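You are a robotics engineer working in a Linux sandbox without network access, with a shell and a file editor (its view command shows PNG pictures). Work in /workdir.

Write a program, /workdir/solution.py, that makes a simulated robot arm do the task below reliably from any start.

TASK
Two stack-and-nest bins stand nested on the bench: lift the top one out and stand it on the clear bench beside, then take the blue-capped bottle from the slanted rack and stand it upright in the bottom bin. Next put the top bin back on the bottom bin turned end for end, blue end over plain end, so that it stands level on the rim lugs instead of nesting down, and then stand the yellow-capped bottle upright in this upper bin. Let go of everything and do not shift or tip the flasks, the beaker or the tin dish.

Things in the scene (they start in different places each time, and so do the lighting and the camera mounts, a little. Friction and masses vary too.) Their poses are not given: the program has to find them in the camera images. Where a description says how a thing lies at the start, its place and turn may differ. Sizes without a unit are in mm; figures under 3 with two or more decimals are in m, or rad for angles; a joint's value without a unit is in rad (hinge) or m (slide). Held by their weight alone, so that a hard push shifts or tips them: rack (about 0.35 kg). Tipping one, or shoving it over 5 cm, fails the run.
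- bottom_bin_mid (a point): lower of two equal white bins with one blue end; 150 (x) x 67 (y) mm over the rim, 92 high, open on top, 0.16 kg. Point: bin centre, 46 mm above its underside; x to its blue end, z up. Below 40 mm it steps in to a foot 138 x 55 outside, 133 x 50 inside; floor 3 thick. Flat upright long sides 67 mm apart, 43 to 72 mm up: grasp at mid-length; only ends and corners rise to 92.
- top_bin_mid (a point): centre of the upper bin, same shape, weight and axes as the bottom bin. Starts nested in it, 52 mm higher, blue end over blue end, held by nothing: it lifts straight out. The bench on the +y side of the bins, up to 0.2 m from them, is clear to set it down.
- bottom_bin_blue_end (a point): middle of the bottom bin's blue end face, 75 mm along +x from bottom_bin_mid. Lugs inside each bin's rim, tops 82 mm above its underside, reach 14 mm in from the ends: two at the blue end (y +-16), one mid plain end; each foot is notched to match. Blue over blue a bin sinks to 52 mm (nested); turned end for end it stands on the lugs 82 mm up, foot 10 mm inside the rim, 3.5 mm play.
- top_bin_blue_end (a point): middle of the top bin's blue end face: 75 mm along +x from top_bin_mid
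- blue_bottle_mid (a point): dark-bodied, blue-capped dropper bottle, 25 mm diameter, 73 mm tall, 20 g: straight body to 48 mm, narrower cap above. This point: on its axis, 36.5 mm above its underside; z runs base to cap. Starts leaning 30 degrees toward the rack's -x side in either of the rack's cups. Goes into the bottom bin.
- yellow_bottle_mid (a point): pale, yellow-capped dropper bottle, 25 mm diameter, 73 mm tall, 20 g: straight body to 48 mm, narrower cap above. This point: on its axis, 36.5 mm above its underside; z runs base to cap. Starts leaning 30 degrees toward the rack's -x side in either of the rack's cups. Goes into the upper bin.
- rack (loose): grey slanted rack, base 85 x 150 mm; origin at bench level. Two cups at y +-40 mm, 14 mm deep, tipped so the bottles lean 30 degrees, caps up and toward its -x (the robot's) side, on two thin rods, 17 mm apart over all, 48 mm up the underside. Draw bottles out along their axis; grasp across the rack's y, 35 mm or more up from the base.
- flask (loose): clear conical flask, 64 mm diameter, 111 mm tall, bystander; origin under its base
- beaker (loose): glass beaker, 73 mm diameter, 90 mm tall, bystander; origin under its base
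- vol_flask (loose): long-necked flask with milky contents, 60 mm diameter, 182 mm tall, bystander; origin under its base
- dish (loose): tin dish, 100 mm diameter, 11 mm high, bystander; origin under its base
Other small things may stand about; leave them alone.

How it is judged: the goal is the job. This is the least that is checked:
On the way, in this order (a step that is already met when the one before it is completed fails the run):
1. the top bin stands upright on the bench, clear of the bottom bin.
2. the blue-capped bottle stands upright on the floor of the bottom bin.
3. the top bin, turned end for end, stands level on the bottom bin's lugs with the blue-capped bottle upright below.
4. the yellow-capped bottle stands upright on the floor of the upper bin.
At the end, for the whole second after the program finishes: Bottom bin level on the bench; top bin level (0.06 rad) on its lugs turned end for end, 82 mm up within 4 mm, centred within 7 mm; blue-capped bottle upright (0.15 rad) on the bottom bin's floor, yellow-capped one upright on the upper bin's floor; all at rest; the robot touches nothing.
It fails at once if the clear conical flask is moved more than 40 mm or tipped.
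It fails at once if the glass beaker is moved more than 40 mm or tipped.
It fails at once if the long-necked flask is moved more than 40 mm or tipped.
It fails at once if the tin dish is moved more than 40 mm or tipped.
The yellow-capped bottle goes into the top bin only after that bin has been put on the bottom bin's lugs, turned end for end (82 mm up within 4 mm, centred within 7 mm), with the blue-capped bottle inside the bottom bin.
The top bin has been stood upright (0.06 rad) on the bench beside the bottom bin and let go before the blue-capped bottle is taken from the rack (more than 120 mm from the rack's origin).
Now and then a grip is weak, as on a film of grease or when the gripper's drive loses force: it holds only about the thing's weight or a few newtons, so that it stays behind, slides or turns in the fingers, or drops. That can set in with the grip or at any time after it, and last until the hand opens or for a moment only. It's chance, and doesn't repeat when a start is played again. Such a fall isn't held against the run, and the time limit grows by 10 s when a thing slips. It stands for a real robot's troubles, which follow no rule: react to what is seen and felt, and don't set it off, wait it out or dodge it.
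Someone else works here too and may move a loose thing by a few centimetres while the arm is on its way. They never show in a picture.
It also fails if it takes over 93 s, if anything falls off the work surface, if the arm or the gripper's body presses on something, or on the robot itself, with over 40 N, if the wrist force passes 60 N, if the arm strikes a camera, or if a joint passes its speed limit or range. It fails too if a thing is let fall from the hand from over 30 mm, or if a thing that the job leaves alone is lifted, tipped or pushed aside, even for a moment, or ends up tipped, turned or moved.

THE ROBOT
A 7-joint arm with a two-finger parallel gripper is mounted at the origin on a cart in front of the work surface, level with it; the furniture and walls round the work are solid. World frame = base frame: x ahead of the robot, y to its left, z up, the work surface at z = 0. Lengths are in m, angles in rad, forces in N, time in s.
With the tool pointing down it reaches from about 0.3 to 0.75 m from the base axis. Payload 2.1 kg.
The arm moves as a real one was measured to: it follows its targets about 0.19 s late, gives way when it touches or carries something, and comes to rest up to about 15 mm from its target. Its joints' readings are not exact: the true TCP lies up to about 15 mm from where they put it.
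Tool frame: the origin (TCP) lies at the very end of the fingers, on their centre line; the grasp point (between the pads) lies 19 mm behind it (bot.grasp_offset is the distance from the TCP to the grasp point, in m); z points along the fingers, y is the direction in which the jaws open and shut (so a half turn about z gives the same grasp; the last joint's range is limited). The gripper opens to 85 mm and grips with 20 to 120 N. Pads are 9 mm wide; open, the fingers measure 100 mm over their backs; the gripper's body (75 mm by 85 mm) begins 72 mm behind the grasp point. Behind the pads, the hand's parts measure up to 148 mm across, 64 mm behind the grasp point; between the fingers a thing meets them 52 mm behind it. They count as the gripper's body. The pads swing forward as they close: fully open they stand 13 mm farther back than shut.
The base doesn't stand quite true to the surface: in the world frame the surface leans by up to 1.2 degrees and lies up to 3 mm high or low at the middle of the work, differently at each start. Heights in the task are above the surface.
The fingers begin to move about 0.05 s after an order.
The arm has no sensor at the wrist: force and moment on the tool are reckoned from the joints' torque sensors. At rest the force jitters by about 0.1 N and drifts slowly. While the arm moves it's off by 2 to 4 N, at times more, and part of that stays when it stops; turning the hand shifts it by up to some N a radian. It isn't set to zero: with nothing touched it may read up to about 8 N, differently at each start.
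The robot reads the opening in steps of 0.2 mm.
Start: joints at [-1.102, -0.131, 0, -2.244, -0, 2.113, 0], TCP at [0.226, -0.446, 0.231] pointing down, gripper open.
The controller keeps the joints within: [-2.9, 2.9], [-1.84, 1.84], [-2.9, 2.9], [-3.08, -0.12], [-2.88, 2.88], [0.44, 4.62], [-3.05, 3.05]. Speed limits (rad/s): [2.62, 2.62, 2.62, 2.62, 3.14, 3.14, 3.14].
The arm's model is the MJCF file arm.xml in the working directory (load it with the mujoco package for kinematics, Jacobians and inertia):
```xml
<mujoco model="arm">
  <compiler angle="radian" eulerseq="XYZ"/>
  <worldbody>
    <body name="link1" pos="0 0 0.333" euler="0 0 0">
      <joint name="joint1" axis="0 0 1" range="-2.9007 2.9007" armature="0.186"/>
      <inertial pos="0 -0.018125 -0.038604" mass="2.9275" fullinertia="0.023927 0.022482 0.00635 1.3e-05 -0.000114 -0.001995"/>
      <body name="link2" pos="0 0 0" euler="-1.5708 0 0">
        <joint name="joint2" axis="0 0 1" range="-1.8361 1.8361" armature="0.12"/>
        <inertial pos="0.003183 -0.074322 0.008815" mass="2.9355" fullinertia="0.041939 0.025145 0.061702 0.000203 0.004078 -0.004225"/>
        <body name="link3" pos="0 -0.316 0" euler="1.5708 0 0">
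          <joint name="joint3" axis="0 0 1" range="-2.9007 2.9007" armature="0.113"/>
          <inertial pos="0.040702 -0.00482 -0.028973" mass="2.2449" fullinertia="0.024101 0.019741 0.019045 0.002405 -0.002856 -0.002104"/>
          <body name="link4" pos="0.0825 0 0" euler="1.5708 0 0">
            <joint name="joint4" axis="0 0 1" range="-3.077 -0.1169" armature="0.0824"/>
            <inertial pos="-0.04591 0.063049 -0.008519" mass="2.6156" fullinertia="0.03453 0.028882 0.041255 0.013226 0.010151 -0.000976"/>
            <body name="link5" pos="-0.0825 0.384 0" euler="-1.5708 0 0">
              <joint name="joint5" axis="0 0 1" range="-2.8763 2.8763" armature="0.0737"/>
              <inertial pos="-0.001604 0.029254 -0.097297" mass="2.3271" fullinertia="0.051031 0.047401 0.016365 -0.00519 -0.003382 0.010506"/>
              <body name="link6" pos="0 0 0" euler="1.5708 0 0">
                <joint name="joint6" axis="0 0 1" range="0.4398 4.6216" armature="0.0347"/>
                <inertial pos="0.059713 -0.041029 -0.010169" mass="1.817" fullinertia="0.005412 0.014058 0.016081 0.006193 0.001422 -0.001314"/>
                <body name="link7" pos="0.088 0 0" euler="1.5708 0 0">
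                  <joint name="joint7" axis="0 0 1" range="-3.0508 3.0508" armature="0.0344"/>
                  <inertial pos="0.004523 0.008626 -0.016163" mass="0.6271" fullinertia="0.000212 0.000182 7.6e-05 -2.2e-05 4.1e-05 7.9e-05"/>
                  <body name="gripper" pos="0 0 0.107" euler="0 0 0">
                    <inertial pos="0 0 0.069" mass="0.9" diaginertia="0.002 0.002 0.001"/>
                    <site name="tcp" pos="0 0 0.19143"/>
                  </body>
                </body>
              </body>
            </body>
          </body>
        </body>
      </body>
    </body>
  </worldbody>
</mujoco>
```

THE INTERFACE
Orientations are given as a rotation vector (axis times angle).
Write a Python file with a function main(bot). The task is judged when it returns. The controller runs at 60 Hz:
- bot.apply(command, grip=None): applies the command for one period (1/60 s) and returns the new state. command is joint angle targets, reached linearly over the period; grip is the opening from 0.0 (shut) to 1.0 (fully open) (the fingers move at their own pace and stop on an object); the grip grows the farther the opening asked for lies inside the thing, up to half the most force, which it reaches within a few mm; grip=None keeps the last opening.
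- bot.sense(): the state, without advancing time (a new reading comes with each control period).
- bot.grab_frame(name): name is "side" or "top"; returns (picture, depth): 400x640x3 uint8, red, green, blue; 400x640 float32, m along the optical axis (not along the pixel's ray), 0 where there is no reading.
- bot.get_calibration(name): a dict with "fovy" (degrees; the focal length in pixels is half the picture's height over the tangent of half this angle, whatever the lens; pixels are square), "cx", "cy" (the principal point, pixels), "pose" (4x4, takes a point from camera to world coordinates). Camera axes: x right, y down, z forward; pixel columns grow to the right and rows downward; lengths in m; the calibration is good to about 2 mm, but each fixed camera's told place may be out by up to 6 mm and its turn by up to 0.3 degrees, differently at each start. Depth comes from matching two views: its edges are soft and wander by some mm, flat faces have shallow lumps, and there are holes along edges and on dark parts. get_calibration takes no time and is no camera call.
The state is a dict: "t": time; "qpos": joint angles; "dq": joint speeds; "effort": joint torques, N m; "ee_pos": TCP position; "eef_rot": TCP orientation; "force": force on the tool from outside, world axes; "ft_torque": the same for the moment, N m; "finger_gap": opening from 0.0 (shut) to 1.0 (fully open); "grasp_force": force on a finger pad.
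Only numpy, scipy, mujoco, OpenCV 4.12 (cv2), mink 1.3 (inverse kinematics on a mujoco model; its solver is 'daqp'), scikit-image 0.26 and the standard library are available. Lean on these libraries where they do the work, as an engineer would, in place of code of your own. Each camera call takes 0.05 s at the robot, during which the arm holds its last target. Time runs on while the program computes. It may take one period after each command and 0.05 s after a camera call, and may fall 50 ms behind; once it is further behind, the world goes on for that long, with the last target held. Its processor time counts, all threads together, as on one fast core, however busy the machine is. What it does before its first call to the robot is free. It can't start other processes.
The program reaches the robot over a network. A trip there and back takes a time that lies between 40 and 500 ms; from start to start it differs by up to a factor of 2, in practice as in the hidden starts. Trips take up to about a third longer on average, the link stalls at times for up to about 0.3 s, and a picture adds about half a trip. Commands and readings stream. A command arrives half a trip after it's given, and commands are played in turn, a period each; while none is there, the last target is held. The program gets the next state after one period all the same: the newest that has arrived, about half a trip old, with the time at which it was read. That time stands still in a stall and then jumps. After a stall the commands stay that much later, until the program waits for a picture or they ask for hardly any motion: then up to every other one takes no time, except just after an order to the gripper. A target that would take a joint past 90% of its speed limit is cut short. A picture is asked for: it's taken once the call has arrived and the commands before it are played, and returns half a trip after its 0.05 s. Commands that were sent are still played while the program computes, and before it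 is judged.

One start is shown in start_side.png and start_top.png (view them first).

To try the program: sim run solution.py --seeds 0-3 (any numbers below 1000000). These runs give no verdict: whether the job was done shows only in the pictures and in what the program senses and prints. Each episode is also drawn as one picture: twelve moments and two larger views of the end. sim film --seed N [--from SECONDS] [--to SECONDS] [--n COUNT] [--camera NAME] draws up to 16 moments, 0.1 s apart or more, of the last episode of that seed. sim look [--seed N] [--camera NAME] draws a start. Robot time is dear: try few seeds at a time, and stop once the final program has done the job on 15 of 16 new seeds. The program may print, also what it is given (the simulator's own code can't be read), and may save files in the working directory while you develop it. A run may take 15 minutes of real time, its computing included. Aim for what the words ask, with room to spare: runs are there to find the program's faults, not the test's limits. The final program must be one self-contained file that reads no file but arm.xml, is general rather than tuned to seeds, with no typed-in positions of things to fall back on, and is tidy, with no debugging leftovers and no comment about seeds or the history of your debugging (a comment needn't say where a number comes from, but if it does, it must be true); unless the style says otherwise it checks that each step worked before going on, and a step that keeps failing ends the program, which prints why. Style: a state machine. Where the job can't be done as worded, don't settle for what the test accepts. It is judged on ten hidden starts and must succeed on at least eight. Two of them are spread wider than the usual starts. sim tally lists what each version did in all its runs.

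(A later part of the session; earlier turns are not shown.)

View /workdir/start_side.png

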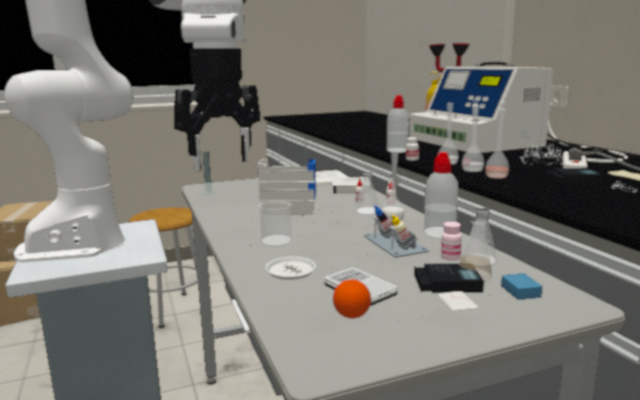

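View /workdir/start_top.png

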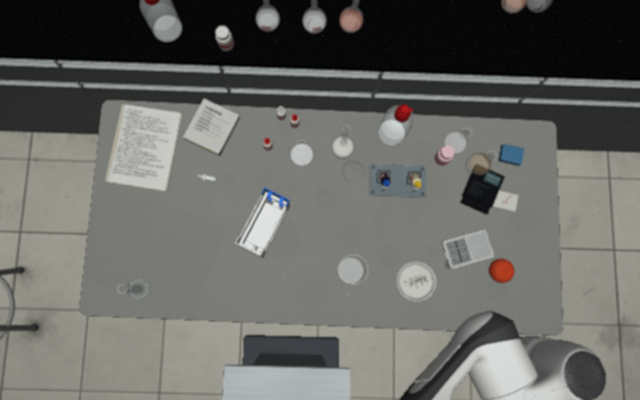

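```bash
cd /workdir; cat > solution.py <<'E'
"""Unstack two bins, load a bottle into each and restack them turned end for end.

Poses are 4x4 matrices in the bench frame: the top camera's told frame, levelled so
that the bench is z = 0. Things are found by fitting rendered models to the top
picture. Joint offsets and camera errors are estimated on the way from sightings of
the hand. The job is a state machine (class Job) that returns to SURVEY after every
step, to check the result and choose the next step from what is seen.
"""
import itertools
from collections import Counter, deque, namedtuple
from enum import Enum, auto

import cv2
import mink
import mujoco
import numpy as np
from numpy.linalg import inv, norm
from scipy.interpolate import CubicSpline
from scipy.optimize import approx_fprime, least_squares
from scipy.spatial.transform import Rotation

cv2.setNumThreads(1)

MM = 1e-3
RATE = 60
WIDTH, HEIGHT = 640, 400

# Bins and bottles have their origin in the middle of their underside.
BIN_WIDTH, BIN_FLOOR, BIN_RIM = 67 * MM, 3 * MM, 92 * MM
NESTED, ON_LUGS = 52 * MM, 82 * MM
BOTTLE_WIDTH, CAP_HEIGHT = 25 * MM, 60 * MM
FULL_OPENING = 85 * MM
BIN_GRASP = 33 * MM       # TCP above the bin's underside: the pads cover its flat sides
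BOTTLE_GRASP = 23 * MM    # TCP above the bottle's underside: the grasp point is 42 mm up
CLEAR = 0.205             # above the tallest bystander and the finished stack
MAX_TRIES = 4


class Setback(Exception):
    """A step went wrong in a way that another try may mend."""


class Hopeless(Exception):
    """The job cannot go on."""


# ---------------------------------------------------------------- geometry

def pose(xyz=(0, 0, 0), rotvec=(0, 0, 0)):
    T = np.eye(4)
    T[:3, :3] = cv2.Rodrigues(np.array(rotvec, float))[0]
    T[:3, 3] = xyz
    return T


def flat(x, y, yaw, z=0.0):
    return pose((x, y, z), (0, 0, yaw))


def up(dz):
    return pose((0, 0, dz))


def at_height(T, z):
    return up(z - T[2, 3]) @ T


def transform(T, points):
    return np.asarray(points) @ T[:3, :3].T + T[:3, 3]


def heading(T):
    return np.arctan2(T[1, 0], T[0, 0])


def wrap(angle):
    return (angle + np.pi) % (2 * np.pi) - np.pi


def apart(A, B):
    return norm(A[:2, 3] - B[:2, 3])


def from_above(height, turn=0.0):
    """The hand's pose in a thing's frame when it comes down the thing's z axis."""
    return flat(0, 0, turn, height) @ pose(rotvec=(np.pi, 0, 0))


# ---------------------------------------------------------------- shapes (mm)

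Solid = namedtuple("Solid", "points side lid")  # convex; the second half of the points is its lid
(BACKGROUND, WHITE, WHITE_WALL, BLUE, BLUE_WALL, PLATE, CUP, BLACK, METAL, LABEL,
 BLUE_BODY, BLUE_CAP, YELLOW_BODY, YELLOW_CAP) = range(14)


def box(x, y, z, side, lid=None):
    points = [(x[i], y[j], z[k]) for k in (0, 1) for i, j in ((0, 0), (1, 0), (1, 1), (0, 1))]
    return Solid(np.array(points) * MM, side, lid)


def drum(radii, z, paint, at=(0, 0), corners=12):
    a = np.linspace(0, 2 * np.pi, corners, endpoint=False)
    rings = [np.c_[at[0] + r * np.cos(a), at[1] + r * np.sin(a), np.full(corners, h)]
             for r, h in zip(radii, z)]
    return Solid(np.vstack(rings) * MM, paint, None)


def link(a, b, thickness, widths):
    """A black bar between two (y, z) points of the tool frame."""
    a, b = np.array(a, float), np.array(b, float)
    across = np.array([b[1] - a[1], a[0] - b[0]]) * thickness / 2 / norm(b - a)
    points = [(i * w / 2, *(end + j * across))
              for end, w in zip((a, b), widths) for i in (-1, 1) for j in (-1, 1)]
    return Solid(np.array(points) * MM, BLACK, None)


def placed(solids, T):
    return [s._replace(points=transform(T, s.points)) for s in solids]


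def bin_shape():
    white, blue = (WHITE_WALL, WHITE), (BLUE_WALL, BLUE)
    parts = [box((-66.5, 53), (-27.5, 27.5), (0, 3), *white),
             box((53, 69), (-7, 7), (0, 3), *white),
             box((-72.5, -61), (-4.5, 4.5), (75, 82), *white)]
    for s, end in ((-1, white), (1, blue)):
        parts += [box((-69, 69), (25 * s, 27.5 * s), (0, 40), WHITE_WALL),
                  box((66.5 * s, 69 * s), (-27.5, 27.5), (0, 40), WHITE_WALL),
                  box((-75, 75), (25 * s, 33.5 * s), (40, 42), *white),
                  box((66.5 * s, 75 * s), (-33.5, 33.5), (40, 42), *white),
                  box((-75, 75), (31.7 * s, 33.2 * s), (42, 72), *white),
                  box((73.2 * s, 74.7 * s), (-33.2, 33.2), (42, 80), end[0]),
                  box((73.2 * s, 74.7 * s), (-33.2, 33.2), (80, 92), *end),
                  box((57.5, 74.7), (31.7 * s, 33.2 * s), (72, 92), *blue),
                  box((-74.7, -57.5), (31.7 * s, 33.2 * s), (72, 92), *white),
                  box((61, 72.5), (11.5 * s, 20.5 * s), (75, 82), *blue)]
    return parts


def bottle_shape(body, cap):
    return [drum((12.2, 12.2), (0, 9), body), drum((12.2, 12.2), (9, 36), LABEL),
            drum((12.2, 12.2), (36, 47), body), drum((12.2, 8), (47, 52), body),
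            drum((7.7, 7.7), (52, 62.5), cap), drum((4.5, 2.5), (62.5, 73), cap)]


def open_hand_shape():
    parts = [drum((36, 36), (-190, -148), BLACK, corners=16),
             box((-9, 9), (-36, 36), (-148, -115), BLACK),
             box((-9, 9), (-32, 32), (-115, -94), BLACK)]
    for s in (-1, 1):
        parts += [link((61 * s, -134), (68 * s, -79), 10, (22, 22)),
                  link((9 * s, -123), (47 * s, -82), 10, (37, 25)),
                  link((68 * s, -83), (46 * s, -75), 6, (22, 22)),
                  link((30 * s, -127), (61 * s, -127), 7, (12, 12)),
                  link((51 * s, -75), (51 * s, -40), 5, (13, 13)),
                  box((-8, 8), (42.5 * s, 49 * s), (-70, -34), METAL)]
    return parts


BIN = bin_shape()
BOTTLES = {"blue": bottle_shape(BLUE_BODY, BLUE_CAP), "yellow": bottle_shape(YELLOW_BODY, YELLOW_CAP)}
CUPS = [pose((7.5 * MM, y, 17.5 * MM), (0, -np.pi / 6, 0)) for y in (-0.04, 0.04)]
RACK = ([box((-42.5, 42.5), (-75, 75), (0, 3), CUP, PLATE)]
        + [drum((3.5, 3.5), (3, 4), BLACK, (34 * i, 66.5 * j), 8) for i in (-1, 1) for j in (-1, 1)]
        + [s for cup in CUPS for s in placed([box((-17, 17), (-17, 17), (-3, 12), CUP)], cup)])
OPEN_HAND = open_hand_shape()
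WRIST = drum((55, 55), (-400, -186), METAL)
WRIST_DISC = [drum((33.5, 33.5), (-370, -370), BLACK, corners=24)]  # dark cover on the last joint's axis
COLOUR_PAINTS = {"blue": (BLUE, BLUE_WALL, BLUE_CAP), "yellow": (YELLOW_CAP,)}


# ---------------------------------------------------------------- cameras

class Camera:
    def __init__(self, calibration):
        self.focal = HEIGHT / 2 / np.tan(np.radians(calibration["fovy"]) / 2)
        self.centre = np.array([calibration["cx"], calibration["cy"]])
        self.told = np.array(calibration["pose"], float)
        self.pose = self.told

    def project(self, points, T=None):
        T = self.pose if T is None else T
        local = (np.asarray(points) - T[:3, 3]) @ T[:3, :3]
        return local[..., :2] / local[..., 2:] * self.focal + self.centre

    def rays(self, pixels):
        xy = (np.asarray(pixels) - self.centre) / self.focal
        return np.concatenate([xy, np.ones_like(xy[..., :1])], -1) @ self.pose[:3, :3].T

    def on_plane(self, pixel, z):
        ray = self.rays(pixel)
        return self.pose[:3, 3] + ray * (z - self.pose[2, 3]) / ray[2]

    def cloud(self, depth):
        v, u = np.indices(depth.shape)
        return self.pose[:3, 3] + self.rays(np.dstack([u, v])) * np.where(depth > 0, depth, np.nan)[..., None]

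    def sample(self, image, points):
        u, v = np.moveaxis(np.round(self.project(points)).astype(int), -1, 0)
        return image[np.clip(v, 0, HEIGHT - 1), np.clip(u, 0, WIDTH - 1)]

    def window(self, solids, margin):
        pixels = self.project(np.vstack([s.points for s in solids]))
        low = np.clip(pixels.min(0) - margin, 0, (WIDTH - 8, HEIGHT - 8)).astype(int)
        high = np.clip(pixels.max(0) + margin + 1, low + 8, (WIDTH, HEIGHT)).astype(int)
        return np.s_[low[1]:high[1], low[0]:high[0]]

    def render(self, solids, window, paints, blur=0.8, fine=4):
        """The share of each pixel of the window that each paint covers."""
        rows, cols = window
        size = (cols.stop - cols.start, rows.stop - rows.start)
        labels = np.zeros((size[1] * fine, size[0] * fine), np.uint8)
        points = np.vstack([s.points for s in solids])
        ends = np.cumsum([0] + [len(s.points) for s in solids])
        pixels = (self.project(points) - (cols.start, rows.start) + 0.5) * fine - 0.5
        pixels = np.round(pixels * 16).astype(np.int32)
        if self.pose[2, 2] < -0.7:
            order = np.maximum.reduceat(points[:, 2], ends[:-1])
        else:
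            order = np.minimum.reduceat(-points @ self.pose[:3, 2], ends[:-1])
        for i in np.argsort(order, kind="stable"):
            corners = pixels[ends[i]:ends[i + 1]]
            cv2.fillConvexPoly(labels, cv2.convexHull(corners), solids[i].side, shift=4)
            if solids[i].lid is not None:
                cv2.fillConvexPoly(labels, corners[len(corners) // 2:], solids[i].lid, shift=4)
        cover = np.dstack([cv2.resize(cv2.compare(labels, p, cv2.CMP_EQ), size, interpolation=cv2.INTER_AREA)
                           for p in paints])
        return cv2.GaussianBlur(cover.astype(np.float32) / 255, (0, 0), blur).reshape(cover.shape)


class View:
    """One picture, and the ways of comparing shapes with it."""

    def __init__(self, camera, frame):
        self.camera = camera
        self.picture, self.depth = frame
        self.grey = cv2.cvtColor(self.picture, cv2.COLOR_RGB2GRAY).astype(np.float32)
        self.usable = np.ones(self.grey.shape, bool)

    def amount(self, colour):
        """How strongly blue or yellow each pixel is, from 0 to 1."""
        r, g, b = cv2.split(self.picture.astype(np.float32))
        if colour == "blue":
            return np.clip((b - np.maximum(r, g) - 0.15 * b - 3) / 45, 0, 1)
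        return np.clip((np.minimum(r, g) - b - 0.25 * r) / 70, 0, 1)

    def blobs(self, colour):
        """(centre, area) of the patches of a colour, largest first."""
        mask = (self.amount(colour) > 0.5).astype(np.uint8)
        _, _, stats, centres = cv2.connectedComponentsWithStats(cv2.morphologyEx(mask, cv2.MORPH_CLOSE, None))
        found = [(c, area) for c, area in zip(centres[1:], stats[1:, cv2.CC_STAT_AREA]) if area >= 8]
        return sorted(found, key=lambda blob: -blob[1])

    def misfit(self, solids, window, mask):
        """Picture minus rendering, with every paint given the colour that suits it best."""
        paints = list({BACKGROUND} | {p for s in solids for p in (s.side, s.lid) if p is not None})
        cover = self.camera.render(solids, window, paints)[mask]
        seen = self.picture[window][mask].astype(np.float32)
        colours = np.linalg.solve(cover.T @ cover + 1e-3 * np.eye(len(paints)), cover.T @ seen)
        return (seen - cover @ colours).ravel()

    def fit(self, scene, start, steps):
        """The parameters at which scene(parameters) looks most like the picture,
        and the share of the picture's variance there that it explains."""
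        start, steps = np.array(start, float), np.array(steps)
        window = self.camera.window(scene(start), 6)
        near = self.camera.render(scene(start), window, [BACKGROUND], blur=2.5)[..., 0] < 0.95
        mask = near & self.usable[window]
        if mask.sum() <= 0.4 * near.sum():
            return start, 0.0

        def residual(x):
            return self.misfit(scene(start + x * steps), window, mask)

        best = least_squares(residual, np.zeros(len(start)), lambda x: approx_fprime(x, residual, 1.0),
                             loss="soft_l1", f_scale=15, x_scale=3.0, xtol=0.02, ftol=1e-3, max_nfev=10)
        return start + best.x * steps, 1 - np.mean(best.fun ** 2) / (self.picture[window][mask].var(0).mean() + 1)

    def shift(self, solids, paints, amount, weight, reach):
        """The pixel shift that lays the solids' paints over `amount`, or None if none does."""
        rows, cols = window = self.camera.window(solids, 4)
        cover = self.camera.render(solids, window, paints).sum(-1)

        def around(image):
            padded = np.pad(np.broadcast_to(image, amount.shape), reach).astype(np.float32)
            return padded[rows.start:rows.stop + 2 * reach, cols.start:cols.stop + 2 * reach]

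        overlap = cv2.matchTemplate(around(amount * weight), cover, cv2.TM_CCORR)
        expected = cv2.matchTemplate(around(weight), cover ** 2, cv2.TM_CCORR)
        score = 2 * overlap - expected
        v, u = np.unravel_index(score.argmax(), score.shape)
        if not (0 < min(u, v) and max(u, v) < 2 * reach and overlap[v, u] > max(4, 0.55 * expected[v, u])):
            return None
        before, after = score[[v, v - 1], [u - 1, u]], score[[v, v + 1], [u + 1, u]]
        return np.array([u, v]) - reach + (after - before) / (4 * score[v, u] - 2 * (before + after) + 1e-6)

    def colour_shift(self, solids, colour, reach=8):
        return self.shift(solids, COLOUR_PAINTS[colour], self.amount(colour), 1.0, reach)

    def hand_shift(self, hand, empty, reach):
        """Where the black, open hand is seen against the same view without it."""
        behind = empty.grey * np.median(self.grey[::8, ::8] / (empty.grey[::8, ::8] + 1))
        contrast = np.clip(behind - 20, 1, None)
        hidden = cv2.dilate((self.grey > behind + 20).astype(np.uint8), np.ones((5, 5), np.uint8))
        wrist = self.camera.project(transform(hand, WRIST.points)).round().astype(np.int32)
        cv2.fillConvexPoly(hidden, cv2.convexHull(wrist), 1)
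        return self.shift(placed(OPEN_HAND, hand), [BLACK], np.clip((behind - self.grey) / contrast, 0, 1),
                          np.clip(contrast / 100, 0, 1) ** 2 * (1 - hidden), reach)

    def disc_shift(self, hand, reach):
        """Where the dark disc on top of the wrist is seen."""
        disc = placed(WRIST_DISC, hand)
        dark = np.median(self.grey[self.camera.window(disc, -8)])
        return self.shift(disc, [BLACK], np.clip((1.65 - self.grey / dark) / 0.6, 0, 1), 1.0, reach)


def bench_levelling(camera, depth):
    """The transform that takes the bench, as the camera sees it, to z = 0."""
    points = camera.cloud(depth)[::4, ::4].reshape(-1, 3)
    points = points[(np.abs(points[:, 2]) < 0.035) & (points[:, 0] > 0.25) & (np.abs(points[:, 1]) < 0.5)]
    A = np.c_[points[:, :2], np.ones(len(points))]
    a, b, c = least_squares(lambda k: A @ k - points[:, 2], np.zeros(3), lambda k: A,
                            loss="cauchy", f_scale=3 * MM).x
    return inv(pose((0, 0, c), (b, -a, 0)))


class BenchView(View):
    """The top camera's picture, and the finding of things in it."""

    def __init__(self, camera, frame):
        super().__init__(camera, frame)
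        self.height = camera.cloud(self.depth)[..., 2]
        self.bench_colour = np.median(self.picture[::4, ::4][np.abs(self.height[::4, ::4]) < 6 * MM], axis=0)
        self.usable = cv2.dilate((self.height > CLEAR).astype(np.uint8), np.ones((11, 11), np.uint8)) == 0

    def bins(self):
        """Rough poses of the upright bins that are open to view: a white floor next to a blue end."""
        white = self.grey > 1.3 * self.bench_colour.mean()
        floor = np.array(list(itertools.product(np.linspace(-0.125, -0.025, 11), (-0.016, 0, 0.016), [-0.05])))
        beside = np.array(list(itertools.product(np.linspace(-0.125, -0.025, 6), (-0.048, 0.048), [-0.05])))
        yaws = np.linspace(-np.pi, np.pi, 120, endpoint=False)
        turns = Rotation.from_euler("z", yaws[:, None]).as_matrix().transpose(0, 2, 1)
        found = []
        for pixel, area in self.blobs("blue"):
            if area < 30:
                continue
            end = self.camera.on_plane(pixel, 0.12)
            score = (self.camera.sample(white, end + floor @ turns).mean(1)
                     - self.camera.sample(white, end + beside @ turns).mean(1))
            if score.max() < 0.6:
                continue
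            yaw = np.angle(np.exp(1j * yaws[score > score.max() - 0.05]).sum())
            depths = self.camera.sample(self.height, transform(flat(*end[:2], yaw, end[2]), floor))
            if np.isnan(depths).all():
                continue
            z = min((0.0, NESTED, ON_LUGS), key=lambda level: abs(np.nanquantile(depths, 0.25) - BIN_FLOOR - level))
            T = flat(*self.camera.on_plane(pixel, z + 0.075)[:2], yaw, z) @ pose((-0.068, 0, 0))
            if all(apart(T, other) > 0.05 for other in found):
                found.append(T)
        return found

    def fit_flat(self, shape, guess, others=()):
        """Refine the place and turn of a level thing. Returns its pose and the fit's quality."""
        x = (*guess[:2, 3], heading(guess))
        for _ in range(2):
            x, quality = self.fit(lambda x: placed(shape, flat(*x, guess[2, 3])) + list(others), x, (MM, MM, 0.015))
        return flat(*x, guess[2, 3]), quality

    def best_of(self, scenes):
        """The index of the scene that looks most like the picture."""
        window = self.camera.window([s for scene in scenes for s in scene], 3)
        return int(np.argmin([np.abs(self.misfit(s, window, self.usable[window])).sum() for s in scenes]))

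    def cap(self, colour, bins):
        """The pixel of a bottle's cap; the blue ends of the given bins are passed over."""
        ends = [self.camera.project(transform(T, (0.066, y, 0.07))) for T in bins for y in (-0.025, 0, 0.025)]
        for pixel, area in self.blobs(colour):
            x, y, _ = self.camera.on_plane(pixel, 0.05)
            if (area < 90 and 0.2 < norm((x, y)) < 0.85 and self.usable[int(pixel[1]), int(pixel[0])]
                    and (colour != "blue" or all(norm(pixel - end) > 9 for end in ends))):
                return pixel
        return None

    def rack(self, caps):
        """The rack's pose and the poses of the bottles in it, given their caps' pixels."""
        tips = {colour: self.camera.on_plane(pixel, transform(CUPS[0], (0, 0, CAP_HEIGHT))[2])
                for colour, pixel in caps.items()}
        options = []
        for cups in itertools.permutations(CUPS, len(caps)):
            seats = [transform(cup, (0, 0, CAP_HEIGHT)) for cup in cups]
            shape = RACK + [s for colour, cup in zip(caps, cups) for s in placed(BOTTLES[colour], cup)]
            for yaw in np.linspace(-1.0, 1.0, 21):
                origins = np.array(list(tips.values())) - transform(flat(0, 0, yaw), seats)
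                if np.ptp(origins, axis=0).max() < 9 * MM:
                    options.append((flat(*origins.mean(0)[:2], yaw), shape, cups))
        if not options:
            return None, {}
        guess, shape, cups = options[self.best_of([placed(shape, T) for T, shape, _ in options])]
        T, quality = self.fit_flat(shape, guess)
        print("   rack", T[:2, 3].round(4), round(heading(T), 3), round(quality, 2))  # DEBUG
        if quality < 0.7:
            return None, {}
        return T, {colour: T @ cup for colour, cup in zip(caps, cups)}

    def loose_bottle(self, colour, pixel, floor, others):
        """The pose of a bottle that stands or lies on a level floor."""
        options = [flat(*self.camera.on_plane(pixel, floor + CAP_HEIGHT)[:2], 0, floor)]
        cap = self.camera.on_plane(pixel, floor + BOTTLE_WIDTH / 2)
        options += [flat(*cap[:2], yaw, cap[2]) @ pose((-CAP_HEIGHT, 0, 0), (0, np.pi / 2, 0))
                    for yaw in np.linspace(0, 2 * np.pi, 16, endpoint=False)]
        guess = options[self.best_of([placed(BOTTLES[colour], T) + others for T in options])]
        centre = pose(transform(guess, (0, 0, 0.04)))

        def moved(x):
            return centre @ flat(*x) @ inv(centre) @ guess

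        x, _ = self.fit(lambda x: placed(BOTTLES[colour], moved(x)) + others, (0, 0, 0), (MM, MM, 0.03))
        return moved(x)

    def room(self, points):
        """The distance from each point on the bench to the nearest thing that is not bench."""
        smooth = cv2.GaussianBlur(self.picture.astype(np.float32), (0, 0), 1.0)
        taken = (np.abs(smooth - self.bench_colour).max(-1) > 30) | (np.abs(self.height) > 0.02)
        pixels = cv2.distanceTransform((~taken).astype(np.uint8), cv2.DIST_L2, 3)
        return self.camera.sample(pixels, points) * self.camera.pose[2, 3] / self.camera.focal


# ---------------------------------------------------------------- arm

class Kinematics:
    def __init__(self):
        self.model = mujoco.MjModel.from_xml_path("arm.xml")
        self.data = mujoco.MjData(self.model)
        self.configuration = mink.Configuration(self.model)
        self.task = mink.FrameTask("tcp", "site", position_cost=100, orientation_cost=30, lm_damping=0.1)
        self.posture = mink.PostureTask(self.model, cost=[0, 0, 0.5, 0, 0.4, 0, 0])
        self.posture.set_target(np.zeros(7))
        self.limits = [mink.ConfigurationLimit(self.model, min_distance_from_limits=0.08)]

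    def forward(self, q):
        self.data.qpos[:] = q
        mujoco.mj_kinematics(self.model, self.data)
        T = np.eye(4)
        T[:3, :3], T[:3, 3] = self.data.site_xmat[0].reshape(3, 3), self.data.site_xpos[0]
        return T

    def jacobian(self, q):
        self.forward(q)
        mujoco.mj_comPos(self.model, self.data)
        J = np.zeros((6, 7))
        mujoco.mj_jacSite(self.model, self.data, J[:3], J[3:], 0)
        return J

    def inverse(self, T, near=None):
        """Joints for T, close to `near` or else with an untwisted arm. None if out of reach."""
        tasks, rounds = [self.task], 8
        if near is None:
            azimuth = np.arctan2(T[1, 3], T[0, 3])
            twist = np.clip(wrap(azimuth + np.pi / 2 - np.arctan2(-T[1, 1], -T[0, 1])), -2.9, 2.9)
            near, tasks, rounds = np.array([azimuth, 0.1, 0, -2.3, 0, 2.5, twist]), [self.task, self.posture], 30
        self.configuration.update(near)
        self.task.set_target(mink.SE3.from_matrix(T))
        for _ in range(rounds):
            step = mink.solve_ik(self.configuration, tasks, 1.0, "daqp", 0.3, limits=self.limits)
            self.configuration.integrate_inplace(step, 1.0)
        error = self.task.compute_error(self.configuration)
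        return self.configuration.q.copy() if norm(error[:3]) < MM and norm(error[3:]) < 0.01 else None


class HandEye:
    """Joint offsets and camera errors, fitted to all the evidence gathered so far."""

    SPREAD = np.r_[np.full(7, 0.008), np.full(12, 0.0035)]
    PIXEL_NOISE = 0.3

    def __init__(self, kinematics, top, side):
        self.kinematics, self.top, self.side = kinematics, top, side
        self.evidence = []
        self.x = np.zeros(len(self.SPREAD))
        self.adopt(self.x)

    def adopt(self, x):
        errors = x * self.SPREAD
        self.offsets = errors[:7]
        self.base = self.top.pose @ inv(self.top.told @ pose(errors[7:10], errors[10:13]))
        self.side.pose = self.base @ self.side.told @ pose(errors[13:16], errors[16:19])

    def hand(self, q):
        return self.base @ self.kinematics.forward(q + self.offsets)

    def joints(self, T, near=None):
        q = self.kinematics.inverse(inv(self.base) @ T, None if near is None else near + self.offsets)
        return None if q is None else q - self.offsets

    def add_sighting(self, camera, point, shift, q=None):
        """A point of the bench frame, or of the hand at joints q, was seen `shift` pixels off."""
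        def pixel():
            return camera.project(point if q is None else transform(self.hand(q), point))

        print("   sight", point if q is None else "hand %s" % (point[2],), None if shift is None else shift.round(2))  # DEBUG
        if shift is not None:
            seen = pixel() + shift
            self.evidence.append(lambda: (pixel() - seen) / self.PIXEL_NOISE)

    def add_carry(self, q_grasp, before, q_release, after):
        """A bin was carried from one seen pose to another: it was left square and
        centred between the jaws, and as far along them as it was taken."""
        def mismatch():
            taken, left = inv(self.hand(q_grasp)) @ before, inv(self.hand(q_release)) @ after
            return np.array([(left[0, 3] - taken[0, 3]) / (0.7 * MM), left[1, 3] / (0.4 * MM), left[1, 0] / 0.005])

        print("   carry", (mismatch() * [.7, .4, 5]).round(1))  # DEBUG
        if np.abs(mismatch()).max() < 15:
            self.evidence.append(mismatch)

    def solve(self):
        def residual(x):
            self.adopt(x)
            return np.concatenate([x] + [term() for term in self.evidence])

        self.x = least_squares(residual, self.x, loss="soft_l1", f_scale=2.0, ftol=1e-3, max_nfev=6).x
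        print("   cal", (self.x * self.SPREAD * 1e3).round(0), np.abs(residual(self.x)[19:]).max().round(1))  # DEBUG
        self.adopt(self.x)


class Arm:
    """Smooth moves on top of the soft, sticky joint servo."""

    DELAY_TICKS, LAG = 8, 0.12
    JOINT_STIFFNESS = np.diag([80.0, 35, 48, 45, 50, 53, 19])
    TOOL_STIFFNESS = np.diag([450.0, 450, 450, 24, 24, 24])
    FRICTION = 0.8 * np.array([1.15, 1.3, 0.7, 1.0, 1.3, 1.45, 0.7])  # a little under, so as not to hunt
    TOP_SPEEDS = np.array([1.2, 1.2, 1.2, 1.2, 1.8, 1.8, 2.4])
    BUMP_FORCE, TOUCH_FORCE, TOUCH_SPEED = 11.0, 4.0, 0.025

    def __init__(self, bot, eye):
        self.bot, self.eye = bot, eye
        self.state = bot.sense()
        self.goal = np.array(self.state["qpos"])
        self.goals = deque([self.goal] * self.DELAY_TICKS, self.DELAY_TICKS)
        self.errors = deque([np.zeros(7)], 5)
        self.trim, self.push = np.zeros(7), np.zeros(7)
        self.calm = 0
        self.opening = FULL_OPENING
        self.gripping = False

    @property
    def hand(self):
        return self.eye.hand(self.state["qpos"])

    @property
    def aim(self):
        return self.eye.hand(self.goal)

    @property
    def gap(self):
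        return self.state["finger_gap"] * FULL_OPENING

    def tick(self, goal, correct=True):
        """One period: the goal, led by the servo's lag, plus friction and drift corrections."""
        speed, error = (goal - self.goal) * RATE, self.goals[0] - self.state["qpos"]
        slow = np.abs(goal - self.goals[0]).max() * RATE / self.DELAY_TICKS < 0.3
        self.goal = goal
        self.goals.append(goal)
        self.errors.append(error)
        self.calm = self.calm + 1 if slow else 0
        if not slow:
            self.trim *= 0.97
        elif correct and self.calm > 10:
            changing = (error - self.errors[0]) * RATE / 4 / 0.01
            self.trim = np.clip(self.trim + 1.5 * error / RATE / (1 + changing ** 2), -0.03, 0.03)
        self.push += 0.4 * (np.tanh(speed / 0.005 + (slow and correct) * error / 0.004) - self.push)
        J = self.eye.kinematics.jacobian(goal)
        unstick = np.linalg.solve(self.JOINT_STIFFNESS + J.T @ self.TOOL_STIFFNESS @ J, self.FRICTION * self.push)
        self.state = self.bot.apply(goal + self.LAG * speed + self.trim + unstick, self.opening / FULL_OPENING)
        if self.gripping and self.gap < 6 * MM:
            self.gripping = False
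            raise Setback("it slipped out of the fingers")

    def wait(self, seconds, correct=True):
        for _ in range(round(seconds * RATE)):
            self.tick(self.goal, correct)

    def settle(self, tolerance=MM, patience=1.2):
        """Wait until the hand is at rest and, patience allowing, within tolerance of its aim."""
        self.wait(0.15)
        for i in range(2 * RATE):
            off = norm(self.hand[:3, 3] - self.aim[:3, 3])
            if np.abs(self.state["dq"]).max() < 0.03 and (off < tolerance or i > patience * RATE and off < 0.01):
                return
            self.tick(self.goal)

    def joints(self, T, near=None):
        q = self.eye.joints(T, near)
        if q is None:
            raise Setback("the hand cannot reach there")
        return q

    def straight(self, T, start=None):
        """Joint knots along the straight line from the aim (or the joints `start`) to T."""
        knots = [self.goal if start is None else start]
        first = self.eye.hand(knots[0])
        turn = Rotation.from_matrix(T[:3, :3] @ first[:3, :3].T).as_rotvec()
        for s in np.linspace(0, 1, 7)[1:]:
            between = pose(rotvec=s * turn) @ first
            between[:3, 3] = (1 - s) * first[:3, 3] + s * T[:3, 3]
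            knots.append(self.joints(between, knots[-1]))
        return knots

    def force_against(self, direction, since):
        return (since - self.state["force"]) @ direction

    def follow(self, knots, speed, guard=None):
        """Pass through the knots with minimum jerk. False if the guard stopped the move."""
        spacing = np.linspace(0, 1, len(knots))
        path = CubicSpline(spacing, knots)
        length = norm(np.diff([self.eye.hand(q)[:3, 3] for q in knots], axis=0), axis=1).sum()
        seconds = max(1.875 * length / speed, 1.875 * (np.abs(path(spacing, 1)) / self.TOP_SPEEDS).max(),
                      0.3 + 1.5 * np.sqrt(length))
        for u in np.linspace(0, 1, int(seconds * RATE) + 1)[1:]:
            self.tick(path(u ** 3 * (10 - 15 * u + 6 * u * u)))
            if guard and guard():
                self.yield_to_contact()
                return False
        return True

    def yield_to_contact(self):
        """Stop pressing: aim at where the arm is."""
        self.goal = np.array(self.state["qpos"])
        self.goals.extend([self.goal] * self.DELAY_TICKS)
        self.wait(0.25, correct=False)

    def line(self, T, speed=0.3):
        self.follow(self.straight(T), speed)

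    def probe(self, T, speed=0.14):
        """A straight move that stops when the hand meets something. True if it got there."""
        direction, free = T[:3, 3] - self.aim[:3, 3], self.state["force"]
        direction /= norm(direction) + 1e-9
        return self.follow(self.straight(T), speed, lambda: self.force_against(direction, free) > self.BUMP_FORCE)

    def touch_down(self, depth):
        """Creep down by at most `depth`. True if what is held came to stand on something."""
        path = CubicSpline(np.linspace(0, depth, 7), self.straight(up(-depth) @ self.aim))
        down, resting = np.array([0, 0, -1.0]), self.state["force"]
        recent = deque([resting], RATE // 2)
        creep = np.arange(0, depth, self.TOUCH_SPEED / RATE)
        for s in np.r_[creep, np.full(RATE // 3, depth)]:
            self.tick(path(s))
            recent.append(self.state["force"])
            stalled = abs(self.eye.kinematics.jacobian(self.goal)[2] @ self.state["dq"]) < 0.4 * self.TOUCH_SPEED
            if (stalled and s > 6 * MM and self.force_against(down, recent[0]) > self.TOUCH_FORCE
                    or self.force_against(down, resting) > self.BUMP_FORCE):
                self.yield_to_contact()
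                return True
        return False

    def travel(self, q, lowest=CLEAR, speed=0.6):
        """A free move to joints q, arched so that its middle keeps the TCP above `lowest`."""
        knots = []
        for s in np.linspace(0, 1, 9):
            between = (1 - s) * self.goal + s * q
            T = self.eye.hand(between)
            lift = max(0, lowest - T[2, 3]) * min(1, 1.3 * np.sin(np.pi * s))
            knots.append(self.joints(up(lift) @ T, between) if lift > 1e-4 else between)
        self.follow(knots, speed)

    def move_fingers(self, opening, speed=0.1):
        """Ramp the opening asked for and wait for the fingers to stop."""
        self.gripping = False
        start = self.gap
        for self.opening in np.linspace(start, opening, 2 + int(abs(opening - start) / speed * RATE)):
            self.tick(self.goal, correct=False)
        gaps = deque(maxlen=10)
        for _ in range(RATE):
            self.tick(self.goal, correct=False)
            gaps.append((self.state["t"], self.gap))
            span, change = np.ptp(gaps, axis=0)
            if span > 0.13 and change < 0.5 * MM:
                break

    def grip(self, width):
        self.move_fingers(width - 12 * MM)
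        print("   grip", round(self.gap * 1e3, 1), round(self.state["grasp_force"], 1))  # DEBUG
        if abs(self.gap - width) > 5 * MM:
            raise Setback(f"the fingers closed to {self.gap / MM:.0f} mm instead of {width / MM:.0f} mm")
        self.opening, self.gripping = 0.0, True


# ---------------------------------------------------------------- the job

class State(Enum):
    SURVEY = auto()
    GRASP_BIN = auto()
    PARK_BIN = auto()
    STACK_BIN = auto()
    GRASP_BOTTLE = auto()
    STOW_BOTTLE = auto()
    STAND_BOTTLE = auto()
    RECOVER = auto()
    DONE = auto()


class Job:
    def __init__(self, bot, kinematics):
        self.bot = bot
        self.top, self.side = Camera(bot.get_calibration("top")), Camera(bot.get_calibration("side"))
        top_frame = bot.grab_frame("top")
        self.top.pose = bench_levelling(self.top, top_frame[1]) @ self.top.told
        self.eye = HandEye(kinematics, self.top, self.side)
        self.arm = Arm(bot, self.eye)
        self.empty_top, self.empty_side = BenchView(self.top, top_frame), self.look_side()
        self.view = self.empty_top
        self.lower_bin = self.upper_bin = None
        self.bottles, self.racked = {}, set()
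        self.colour = "blue"      # the bottle whose turn it is
        self.held = None          # the hand's pose in the frame of what it holds
        self.carry = None         # joints and bin pose of the last carry, for the calibration
        self.tries = Counter()

    def run(self):
        steps = {State.SURVEY: self.survey, State.GRASP_BIN: self.grasp_bin, State.PARK_BIN: self.park_bin,
                 State.STACK_BIN: self.stack_bin, State.GRASP_BOTTLE: self.grasp_bottle,
                 State.STOW_BOTTLE: self.stow_bottle, State.STAND_BOTTLE: self.stand_bottle,
                 State.RECOVER: self.recover}
        self.read_bench()
        self.tie_cameras()
        state = State.SURVEY
        while state is not State.DONE:
            print(f"{self.arm.state['t']:5.1f} s  {state.name}")
            try:
                state = steps[state]()
            except Setback as setback:
                print(f"{self.arm.state['t']:5.1f} s  setback: {setback}")
                self.count_try(f"{state.name} with the {self.colour} bottle to go ({setback})")
                state = State.RECOVER

    def count_try(self, step):
        self.tries[step] += 1
        if self.tries[step] > MAX_TRIES:
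            raise Hopeless(f"{step} keeps failing")

    # ------------------------------------------------------------ seeing

    def look_top(self):
        return BenchView(self.top, self.bot.grab_frame("top"))

    def look_side(self):
        return View(self.side, self.bot.grab_frame("side"))

    def tie_cameras(self):
        """Tell the calibration where the side camera sees what the top camera has found."""
        self.eye.add_sighting(self.side, transform(self.upper_bin, (0.07, 0, 0.07)),
                              self.empty_side.colour_shift(self.bin_solids(), "blue", 10))
        both = [s for colour, T in self.bottles.items() for s in placed(BOTTLES[colour], T)]
        for colour, T in self.bottles.items():
            self.eye.add_sighting(self.side, transform(T, (0, 0, CAP_HEIGHT)),
                                  self.empty_side.colour_shift(both, colour, 10))
        self.eye.solve()

    def sight_hand(self, top, side):
        """Refine the calibration from pictures of the open hand at rest."""
        q = np.array(self.bot.sense()["qpos"])
        hand = self.eye.hand(q)
        if hand[2, 2] < -0.97:
            self.eye.add_sighting(self.top, (0, 0, -0.37), top.disc_shift(hand, 16), q)
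        else:
            self.eye.add_sighting(self.top, (0, 0, -0.09), top.hand_shift(hand, self.empty_top, 8), q)
        self.eye.add_sighting(self.side, (0, 0, -0.12), side.hand_shift(hand, self.empty_side, 12), q)
        self.eye.solve()

    def bin_solids(self):
        return placed(BIN, self.lower_bin) + placed(BIN, self.upper_bin)

    def read_bins(self):
        view, found = self.view, []
        for guess in view.bins():
            shape = BIN
            if guess[2, 3] > 0:
                shape = BIN + placed(BIN, flat(0, 0, np.pi * (guess[2, 3] == ON_LUGS), -guess[2, 3]))
            T, quality = view.fit_flat(shape, guess)
            print("   bin", T[:3, 3].round(4), round(heading(T), 3), round(quality, 2))  # DEBUG
            if quality > 0.6:
                found.append(T)
        if len(found) == 1 and found[0][2, 3] > 0:
            self.upper_bin = found[0]
            self.lower_bin = at_height(found[0], 0) @ flat(0, 0, np.pi * (found[0][2, 3] == ON_LUGS))
        elif len(found) == 2 and self.lower_bin is not None:
            self.lower_bin, self.upper_bin = sorted(found, key=lambda T: apart(T, self.lower_bin))
        else:
            raise Setback("the two bins are not both seen upright")

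    def read_bottles(self):
        bins = [self.lower_bin, self.upper_bin]
        caps = {colour: self.view.cap(colour, bins) for colour in BOTTLES}
        caps = {colour: pixel for colour, pixel in caps.items() if pixel is not None}
        self.bottles = {}
        for colour, pixel in list(caps.items()):
            for T in reversed(bins):
                if colour in caps and self.within(T, self.top.on_plane(pixel, T[2, 3] + 0.04)):
                    self.bottles[colour] = self.view.loose_bottle(
                        colour, caps.pop(colour), T[2, 3] + BIN_FLOOR, placed(BIN, T))
        racked = {}
        for group in [caps] + [{colour: pixel} for colour, pixel in caps.items() if len(caps) > 1]:
            if group and not racked:
                _, racked = self.view.rack(group)
        self.racked = set(racked)
        self.bottles.update(racked)
        for colour in caps.keys() - self.racked:
            self.bottles[colour] = self.view.loose_bottle(colour, caps[colour], 0.0, [])
        print("   bottles", {c: (T[:3, 3].round(4), T[2, 2].round(2)) for c, T in self.bottles.items()})  # DEBUG

    def read_bench(self):
        self.read_bins()
        self.read_bottles()

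    @staticmethod
    def within(bin_pose, point):
        return bool(np.all(np.abs(transform(inv(bin_pose), point)[:2]) < (0.07, 0.03)))

    def stands_in(self, colour, bin_pose):
        T = self.bottles.get(colour)
        if T is None or not self.within(bin_pose, transform(T, (0, 0, 0.04))):
            return False
        if T[2, 2] < 0.9:
            raise Hopeless(f"the {colour} bottle lies in a bin, where the hand does not fit round it")
        return True

    def seen_off(self, side, solids, colour):
        """How many pixels from its expected place the side camera sees a coloured part."""
        shift = side.colour_shift(solids, colour)
        print("   off", None if shift is None else shift.round(2))  # DEBUG
        return np.inf if shift is None else norm(shift)

    # ------------------------------------------------------------ planning

    def lookout(self):
        """Joints from which the arm hides nothing: drawn in, or poised before the rack."""
        if self.colour in self.racked and self.expect_bottle:
            return self.poised(self.bottle_grasp(self.colour))
        return self.arm.joints(flat(0.3, -0.08, 0) @ from_above(0.26))

    def poised(self, grasp, back=0.12):
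        return self.arm.straight(grasp @ up(-back), self.arm.joints(grasp))[-1]

    def nearest_grasp(self, thing, grasps):
        """Of several grasps on a thing, the reachable one that twists the wrist least."""
        options = [(abs(q[6]), i) for i, g in enumerate(grasps) if (q := self.eye.joints(thing @ g)) is not None]
        if not options:
            raise Setback("the hand cannot reach there")
        return grasps[min(options)[1]]

    def bottle_grasp(self, colour):
        T = self.bottles[colour]
        if colour in self.racked:
            return T @ from_above(BOTTLE_GRASP)
        raise Hopeless("loose bottle")

    def parking_place(self):
        """Clear bench on the +y side of the lower bin, for the upper bin turned end for end."""
        x, y = self.lower_bin[:2, 3]
        outline = np.array(list(itertools.product(np.linspace(-0.075, 0.075, 9), (-0.034, 0, 0.034), [0])))
        moves = np.array(list(itertools.product(
            np.arange(-0.08, 0.061, 0.02), np.arange(0.11, 0.201, 0.015), np.arange(-0.45, 0.46, 0.15))))
        places = [flat(x + dx, y + dy, heading(self.lower_bin) + np.pi + turn) for dx, dy, turn in moves]
        points = np.array([transform(T, outline) for T in places])
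        room = self.view.room(points).min(1)
        beside = np.abs(transform(inv(self.lower_bin), points)[..., 1]).min(1) - BIN_WIDTH / 2
        score = np.minimum(room, 0.035) + np.minimum(beside, 0.06) - np.abs(moves) @ (0.05, 0.05, 0.005)
        for i in np.argsort(-score)[:60]:
            if room[i] > 0.012 and self.eye.joints(places[i] @ self.held) is not None:
                print("   park", moves[i], room[i].round(3), beside[i].round(3))  # DEBUG
                return places[i]
        raise Hopeless("there is no clear bench beside the bins")

    # ------------------------------------------------------------ states

    expect_bottle = False

    def survey(self):
        """Check what has been achieved and choose the next step."""
        self.arm.opening = FULL_OPENING
        self.arm.travel(self.lookout())
        self.arm.settle(4 * MM, 0.2)
        self.view, side = self.look_top(), self.look_side()
        self.read_bench()
        if self.carry is not None and self.upper_bin[2, 3] == 0:
            self.eye.add_carry(*self.carry, self.upper_bin)
        self.carry = None
        self.sight_hand(self.view, side)
        self.expect_bottle = False

        level = self.upper_bin[2, 3]
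        if level == 0 and self.stands_in("blue", self.lower_bin):
            self.colour = "yellow"
        if self.colour == "blue":
            step = State.GRASP_BOTTLE if level == 0 else State.GRASP_BIN
        elif level != ON_LUGS or self.seen_off(side, self.bin_solids(), "blue") > 1.8:
            step = State.GRASP_BIN
        elif self.stands_in("yellow", self.upper_bin):
            return State.DONE
        else:
            step = State.GRASP_BOTTLE
        self.count_try(f"{step.name} with the {self.colour} bottle to go")
        return step

    def grasp_bin(self):
        arm = self.arm
        self.held = self.nearest_grasp(self.upper_bin, [from_above(BIN_GRASP, turn) for turn in (0, np.pi)])
        grasp = self.upper_bin @ self.held
        above = up(0.075) @ grasp
        arm.travel(arm.joints(above))
        arm.settle(4 * MM, 0.2)
        top, side = self.look_top(), self.look_side()
        self.sight_hand(top, side)
        if self.seen_off(side, self.bin_solids(), "blue") > 1.5:
            raise Setback("the bins have been moved")
        arm.line(up(0.045) @ grasp)
        arm.settle(2 * MM, 0.4)
        if not arm.probe(grasp):
            raise Setback("the fingers met something on the way down")
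        arm.settle(patience=0.5)
        q = np.array(arm.state["qpos"])
        arm.grip(BIN_WIDTH)
        self.held[0, 3], self.held[2, 3] = (inv(self.upper_bin) @ self.eye.hand(q))[[0, 2], 3]
        self.carry = (q, self.upper_bin)
        arm.line(at_height(arm.aim, 0.125 + BIN_GRASP), 0.2)
        return State.PARK_BIN if self.colour == "blue" else State.STACK_BIN

    def set_down(self, place, opening, leeway=0.012):
        """Lower what is held until it stands at `place`, and let go."""
        arm = self.arm
        if arm.probe(up(leeway) @ place @ self.held):
            arm.settle(1.5 * MM, 0.4)
            if not arm.touch_down(leeway + 0.012):
                raise Setback("nothing was felt below")
        print("   down", ((inv(place) @ arm.hand @ inv(self.held))[:3, 3] * 1e3).round(1))  # DEBUG
        arm.move_fingers(opening, 0.06)

    def park_bin(self):
        arm = self.arm
        place = self.parking_place()
        arm.travel(arm.joints(up(0.125) @ place @ self.held), lowest=0.125 + BIN_GRASP)
        self.set_down(place, FULL_OPENING)
        self.carry += (np.array(arm.state["qpos"]),)
        arm.line(at_height(arm.aim, 0.14))
        self.expect_bottle = True
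        return State.SURVEY

    def stack_bin(self):
        arm = self.arm
        self.carry = None
        seat = self.lower_bin @ flat(0, 0, np.pi, ON_LUGS)
        arm.travel(arm.joints(at_height(seat, 0.125) @ self.held), lowest=0.125 + BIN_GRASP)
        arm.settle(3 * MM, 0.2)
        side = self.look_side()
        self.seen_off(side, placed(BIN, self.lower_bin), "blue")
        self.seen_off(side, placed(BIN, arm.hand @ inv(self.held)), "blue")
        for dx, dy in ((0, 0), (4, 0), (-4, 0), (0, 4), (0, -4)):
            arm.probe(seat @ pose((dx * MM, dy * MM, 0.017)) @ self.held)
            arm.settle(0.8 * MM)
            arm.touch_down(0.027)
            off = (inv(seat) @ arm.hand @ inv(self.held))[:3, 3]
            print("   seat", (off * 1e3).round(1))  # DEBUG
            if off[2] < 5 * MM:
                break
            arm.line(up(0.008) @ arm.aim)
        else:
            raise Setback("the bin does not find its seat on the lugs")
        arm.move_fingers(FULL_OPENING, 0.06)
        arm.line(at_height(arm.aim, CLEAR))
        self.expect_bottle = True
        return State.SURVEY

    def grasp_bottle(self):
        arm = self.arm
        if self.colour not in self.bottles:
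            raise Setback("the bottle is not to be seen")
        grasp = self.bottle_grasp(self.colour)
        if norm(transform(inv(grasp), arm.aim[:3, 3])[:2]) > 0.05:
            self.expect_bottle = True
            return State.SURVEY
        arm.opening = 0.06
        arm.line(grasp @ up(-0.06))
        arm.settle(2 * MM, 0.3)
        both = [s for colour in self.racked for s in placed(BOTTLES[colour], self.bottles[colour])]
        if self.seen_off(self.look_side(), both, self.colour) > 1.5:
            self.expect_bottle = True
            raise Setback("the bottle has been moved")
        if not arm.probe(grasp, 0.12):
            raise Setback("the fingers met something on the way in")
        arm.settle(0.8 * MM)
        arm.grip(BOTTLE_WIDTH)
        self.held = inv(self.bottles[self.colour]) @ grasp
        arm.line(arm.aim @ up(-0.06), 0.15)
        arm.travel(arm.joints(flat(*arm.aim[:2, 3], 0.3, CLEAR) @ self.held), lowest=0)
        arm.settle(4 * MM, 0.1)
        self.seen_off(self.look_side(), placed(BOTTLES[self.colour], arm.hand @ inv(self.held)), self.colour)
        return State.STOW_BOTTLE

    def stow_bottle(self):
        arm = self.arm
        target = self.lower_bin if self.colour == "blue" else self.upper_bin
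        turn = self.nearest_grasp(target, [flat(0, 0, s * np.pi / 2, BIN_FLOOR) @ self.held for s in (-1, 1)])
        place = target @ turn @ inv(self.held)
        arm.travel(arm.joints(at_height(place, target[2, 3] + 0.125) @ self.held), lowest=CLEAR + BOTTLE_GRASP)
        arm.settle(3 * MM, 0.2)
        side = self.look_side()
        self.seen_off(side, self.bin_solids(), "blue")
        self.seen_off(side, placed(BOTTLES[self.colour], arm.hand @ inv(self.held)), self.colour)
        self.set_down(place, 0.045)
        arm.line(up(0.13) @ arm.aim, 0.25)
        return State.SURVEY

    def stand_bottle(self):
        raise Hopeless("todo")

    def recover(self):
        arm = self.arm
        self.carry = None
        arm.yield_to_contact()
        if arm.gripping:
            raise Hopeless("still holding")
        arm.move_fingers(min(max(arm.opening, arm.gap + 0.02), FULL_OPENING))
        arm.line(arm.aim @ up(-max(0.01, min(0.12, CLEAR - arm.aim[2, 3]))))
        return State.SURVEY


def main(bot):
    kinematics = Kinematics()
    try:
        Job(bot, kinematics).run()
        print("Done: both bottles stand in the restacked bins.")
    except (Hopeless, Setback) as reason:
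        print(f"Stopped: {reason}.")
E
cat > dev/rec.py <<'E'
import sys,os,pickle,time,numpy as np,importlib.util
sp=importlib.util.spec_from_file_location('solution','/workdir/solution.py'); S=importlib.util.module_from_spec(sp); sp.loader.exec_module(S)
np.set_printoptions(suppress=True,linewidth=200)
class P:
    def __init__(s,b): s.b=b; s.log=[]; s.fr=[]; s.grasp_offset=b.grasp_offset
    def apply(s,c,g=None):
        r=s.b.apply(c,g); s.log.append((np.array(c),g,r)); return r
    def sense(s): return s.b.sense()
    def get_calibration(s,n): return s.b.get_calibration(n)
    def grab_frame(s,n):
        f=s.b.grab_frame(n); s.fr.append((n,s.b.sense(),f)); return f
def main(bot,run=None):
    p=P(bot)
    try: (run or S.main)(p)
    finally:
        cal={n:bot.get_calibration(n) for n in('top','side')}; tag='%05d'%(int(cal['top']['pose'][0,3]*1e7)%100000); print('TAG',tag,'end',bot.sense()['t'])
        fr=[(n,s,(f[0],(f[1]*1e4).clip(0,65535).astype(np.uint16))) for n,s,f in p.fr[:46]]
        pickle.dump(dict(log=p.log,fr=fr,cal=cal),open('/workdir/data/run_%s.pkl'%tag,'wb'))
E
cat > dev/off.py <<'E'
import sys; sys.path.insert(0,'.')
from solution import *; import pickle,glob,time
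np.set_printoptions(suppress=True,linewidth=200)
class B:
    def __init__(s,d): s.d=d
    def sense(s): return s.d['s']
    def get_calibration(s,n): return s.d[n+'_cal']
    def grab_frame(s,n): return s.d[n][0]
K=Kinematics()
for f in sorted(glob.glob('data/cap_*')):
    d=pickle.load(open(f,'rb')); t=time.time(); j=Job(B(d),K); t1=time.time(); j.read_bench(); t2=time.time(); j.tie_cameras(); t3=time.time(); j.held=from_above(.033); j.parking_place(); print(np.diff([t,t1,t2,t3,time.time()]).round(2))
E
rm -f data/e1_*; OMP_NUM_THREADS=1 python dev/off.py
```

```text
   bin [0.5284 0.0614 0.052 ] -0.522 0.96
   rack [ 0.6292 -0.2285] -0.244 0.93
   bottles {'blue': (array([ 0.6269, -0.2692,  0.0175]), np.float64(0.87)), 'yellow': (array([ 0.6462, -0.1915,  0.0175]), np.float64(0.87))}
   sight [0.58909345 0.02650176 0.122     ] None
   sight [ 0.59774941 -0.26192644  0.06946152] [-2.8  -1.96]
   sight [ 0.61707154 -0.1842949   0.06946152] [-3.07 -2.79]
   cal [ 0.  0.  0.  0.  0.  0.  0. -0.  1. -1. -1. -2. -0.  1.  1.  0. -3.  2.  0.] 1.5
   park [-0.02  0.17 -0.  ] 0.038 0.07
[0.03 0.11 0.01 0.02]
   bin [0.5048 0.0623 0.052 ] 0.15 0.95
   rack [ 0.5751 -0.2761] -0.076 0.89
   bottles {'blue': (array([ 0.5856, -0.2367,  0.0175]), np.float64(0.87)), 'yellow': (array([ 0.5795, -0.3165,  0.0175]), np.float64(0.87))}
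   sight [0.57403542 0.07275049 0.122     ] None
   sight [ 0.55570705 -0.23445157  0.06946152] [0.64 5.67]
   sight [ 0.54959727 -0.31421792  0.06946152] [-0.44  4.83]
   cal [ 0.  0.  0.  0.  0.  0.  0. -1.  0.  3. -1.  1.  1.  0. -2. -1.  6. -1. -0.] 1.8
   park [ 0.    0.14 -0.  ] 0.04 0.071
[0.03 0.11 0.01 0.02]
   bin [0.5084 0.1331 0.052 ] 0.486 0.95
   rack [ 0.5741 -0.2683] 0.075 0.87
   bottles {'blue': (array([ 0.5785, -0.2278,  0.0175]), np.float64(0.87)), 'yellow': (array([ 0.5846, -0.3076,  0.0175]), np.float64(0.87))}
   sight [0.57026261 0.16575747 0.122     ] [4.06 2.02]
   sight [ 0.54862376 -0.23006448  0.06946152] [5.46 2.03]
   sight [ 0.55463638 -0.30983822  0.06946152] [5.14 1.46]
   cal [ 0.  0.  0.  0.  0.  0.  0.  0. -2.  1.  3.  2. -0. -2. -1. -1.  3. -3.  1.] 1.3
   park [-0.02  0.14 -0.  ] 0.048 0.066
[0.02 0.15 0.01 0.02]
   bin [0.509  0.0649 0.052 ] -0.405 0.96
   rack [ 0.5311 -0.2653] -0.356 0.92
   bottles {'blue': (array([ 0.5242, -0.3054,  0.0175]), np.float64(0.87)), 'yellow': (array([ 0.5521, -0.2304,  0.0175]), np.float64(0.87))}
   sight [0.57333269 0.03736484 0.122     ] [-1.79  1.16]
   sight [ 0.49607169 -0.29491154  0.06946152] [-1.77  2.  ]
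   sight [ 0.523961   -0.2199303   0.06946152] [-1.85  0.96]
   cal [ 0.  0.  0.  0.  0.  0.  0.  1.  1.  1. -1. -1. -1.  1. -1.  1.  0.  2.  0.] 1.6
   park [ 0.    0.17 -0.  ] 0.037 0.089
[0.02 0.16 0.01 0.02]
   bin [0.5045 0.1754 0.052 ] -0.118 0.95
   rack [ 0.5477 -0.2208] -0.272 0.9
   bottles {'blue': (array([ 0.5442, -0.2613,  0.0175]), np.float64(0.87)), 'yellow': (array([ 0.5657, -0.1842,  0.0175]), np.float64(0.87))}
   sight [0.57404137 0.1672158  0.122     ] [-1.35 -1.86]
   sight [ 0.51532877 -0.25323759  0.06946152] [-0.78 -2.29]
   sight [ 0.53682447 -0.17617959  0.06946152] [-1.26 -3.67]
   cal [ 0.  0.  0.  0.  0.  0.  0. -1. -0. -2.  0.  0. -2.  0.  2. -0. -1.  2.  1.] 3.8
   park [-0.02   0.155  0.15 ] 0.035 0.073
[0.02 0.12 0.02 0.02]
   bin [0.5163 0.0711 0.052 ] -0.563 0.96
   rack [ 0.6478 -0.1813] 0.051 0.89
   bottles {'blue': (array([ 0.6533, -0.1409,  0.0175]), np.float64(0.87)), 'yellow': (array([ 0.6573, -0.2208,  0.0175]), np.float64(0.87))}
   sight [0.57546663 0.03371438 0.122     ] None
   sight [ 0.62329873 -0.14244237  0.06946152] None
   sight [ 0.62734178 -0.22234014  0.06946152] [ 3.01 -1.32]
   cal [ 0.  0.  0.  0.  0.  0.  0.  0. -1. -1.  2.  1. -0. -1.  1.  0. -1. -2.  0.] 0.1
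   park [-0.02  0.17 -0.  ] 0.037 0.066
[0.02 0.14 0.01 0.02]
```

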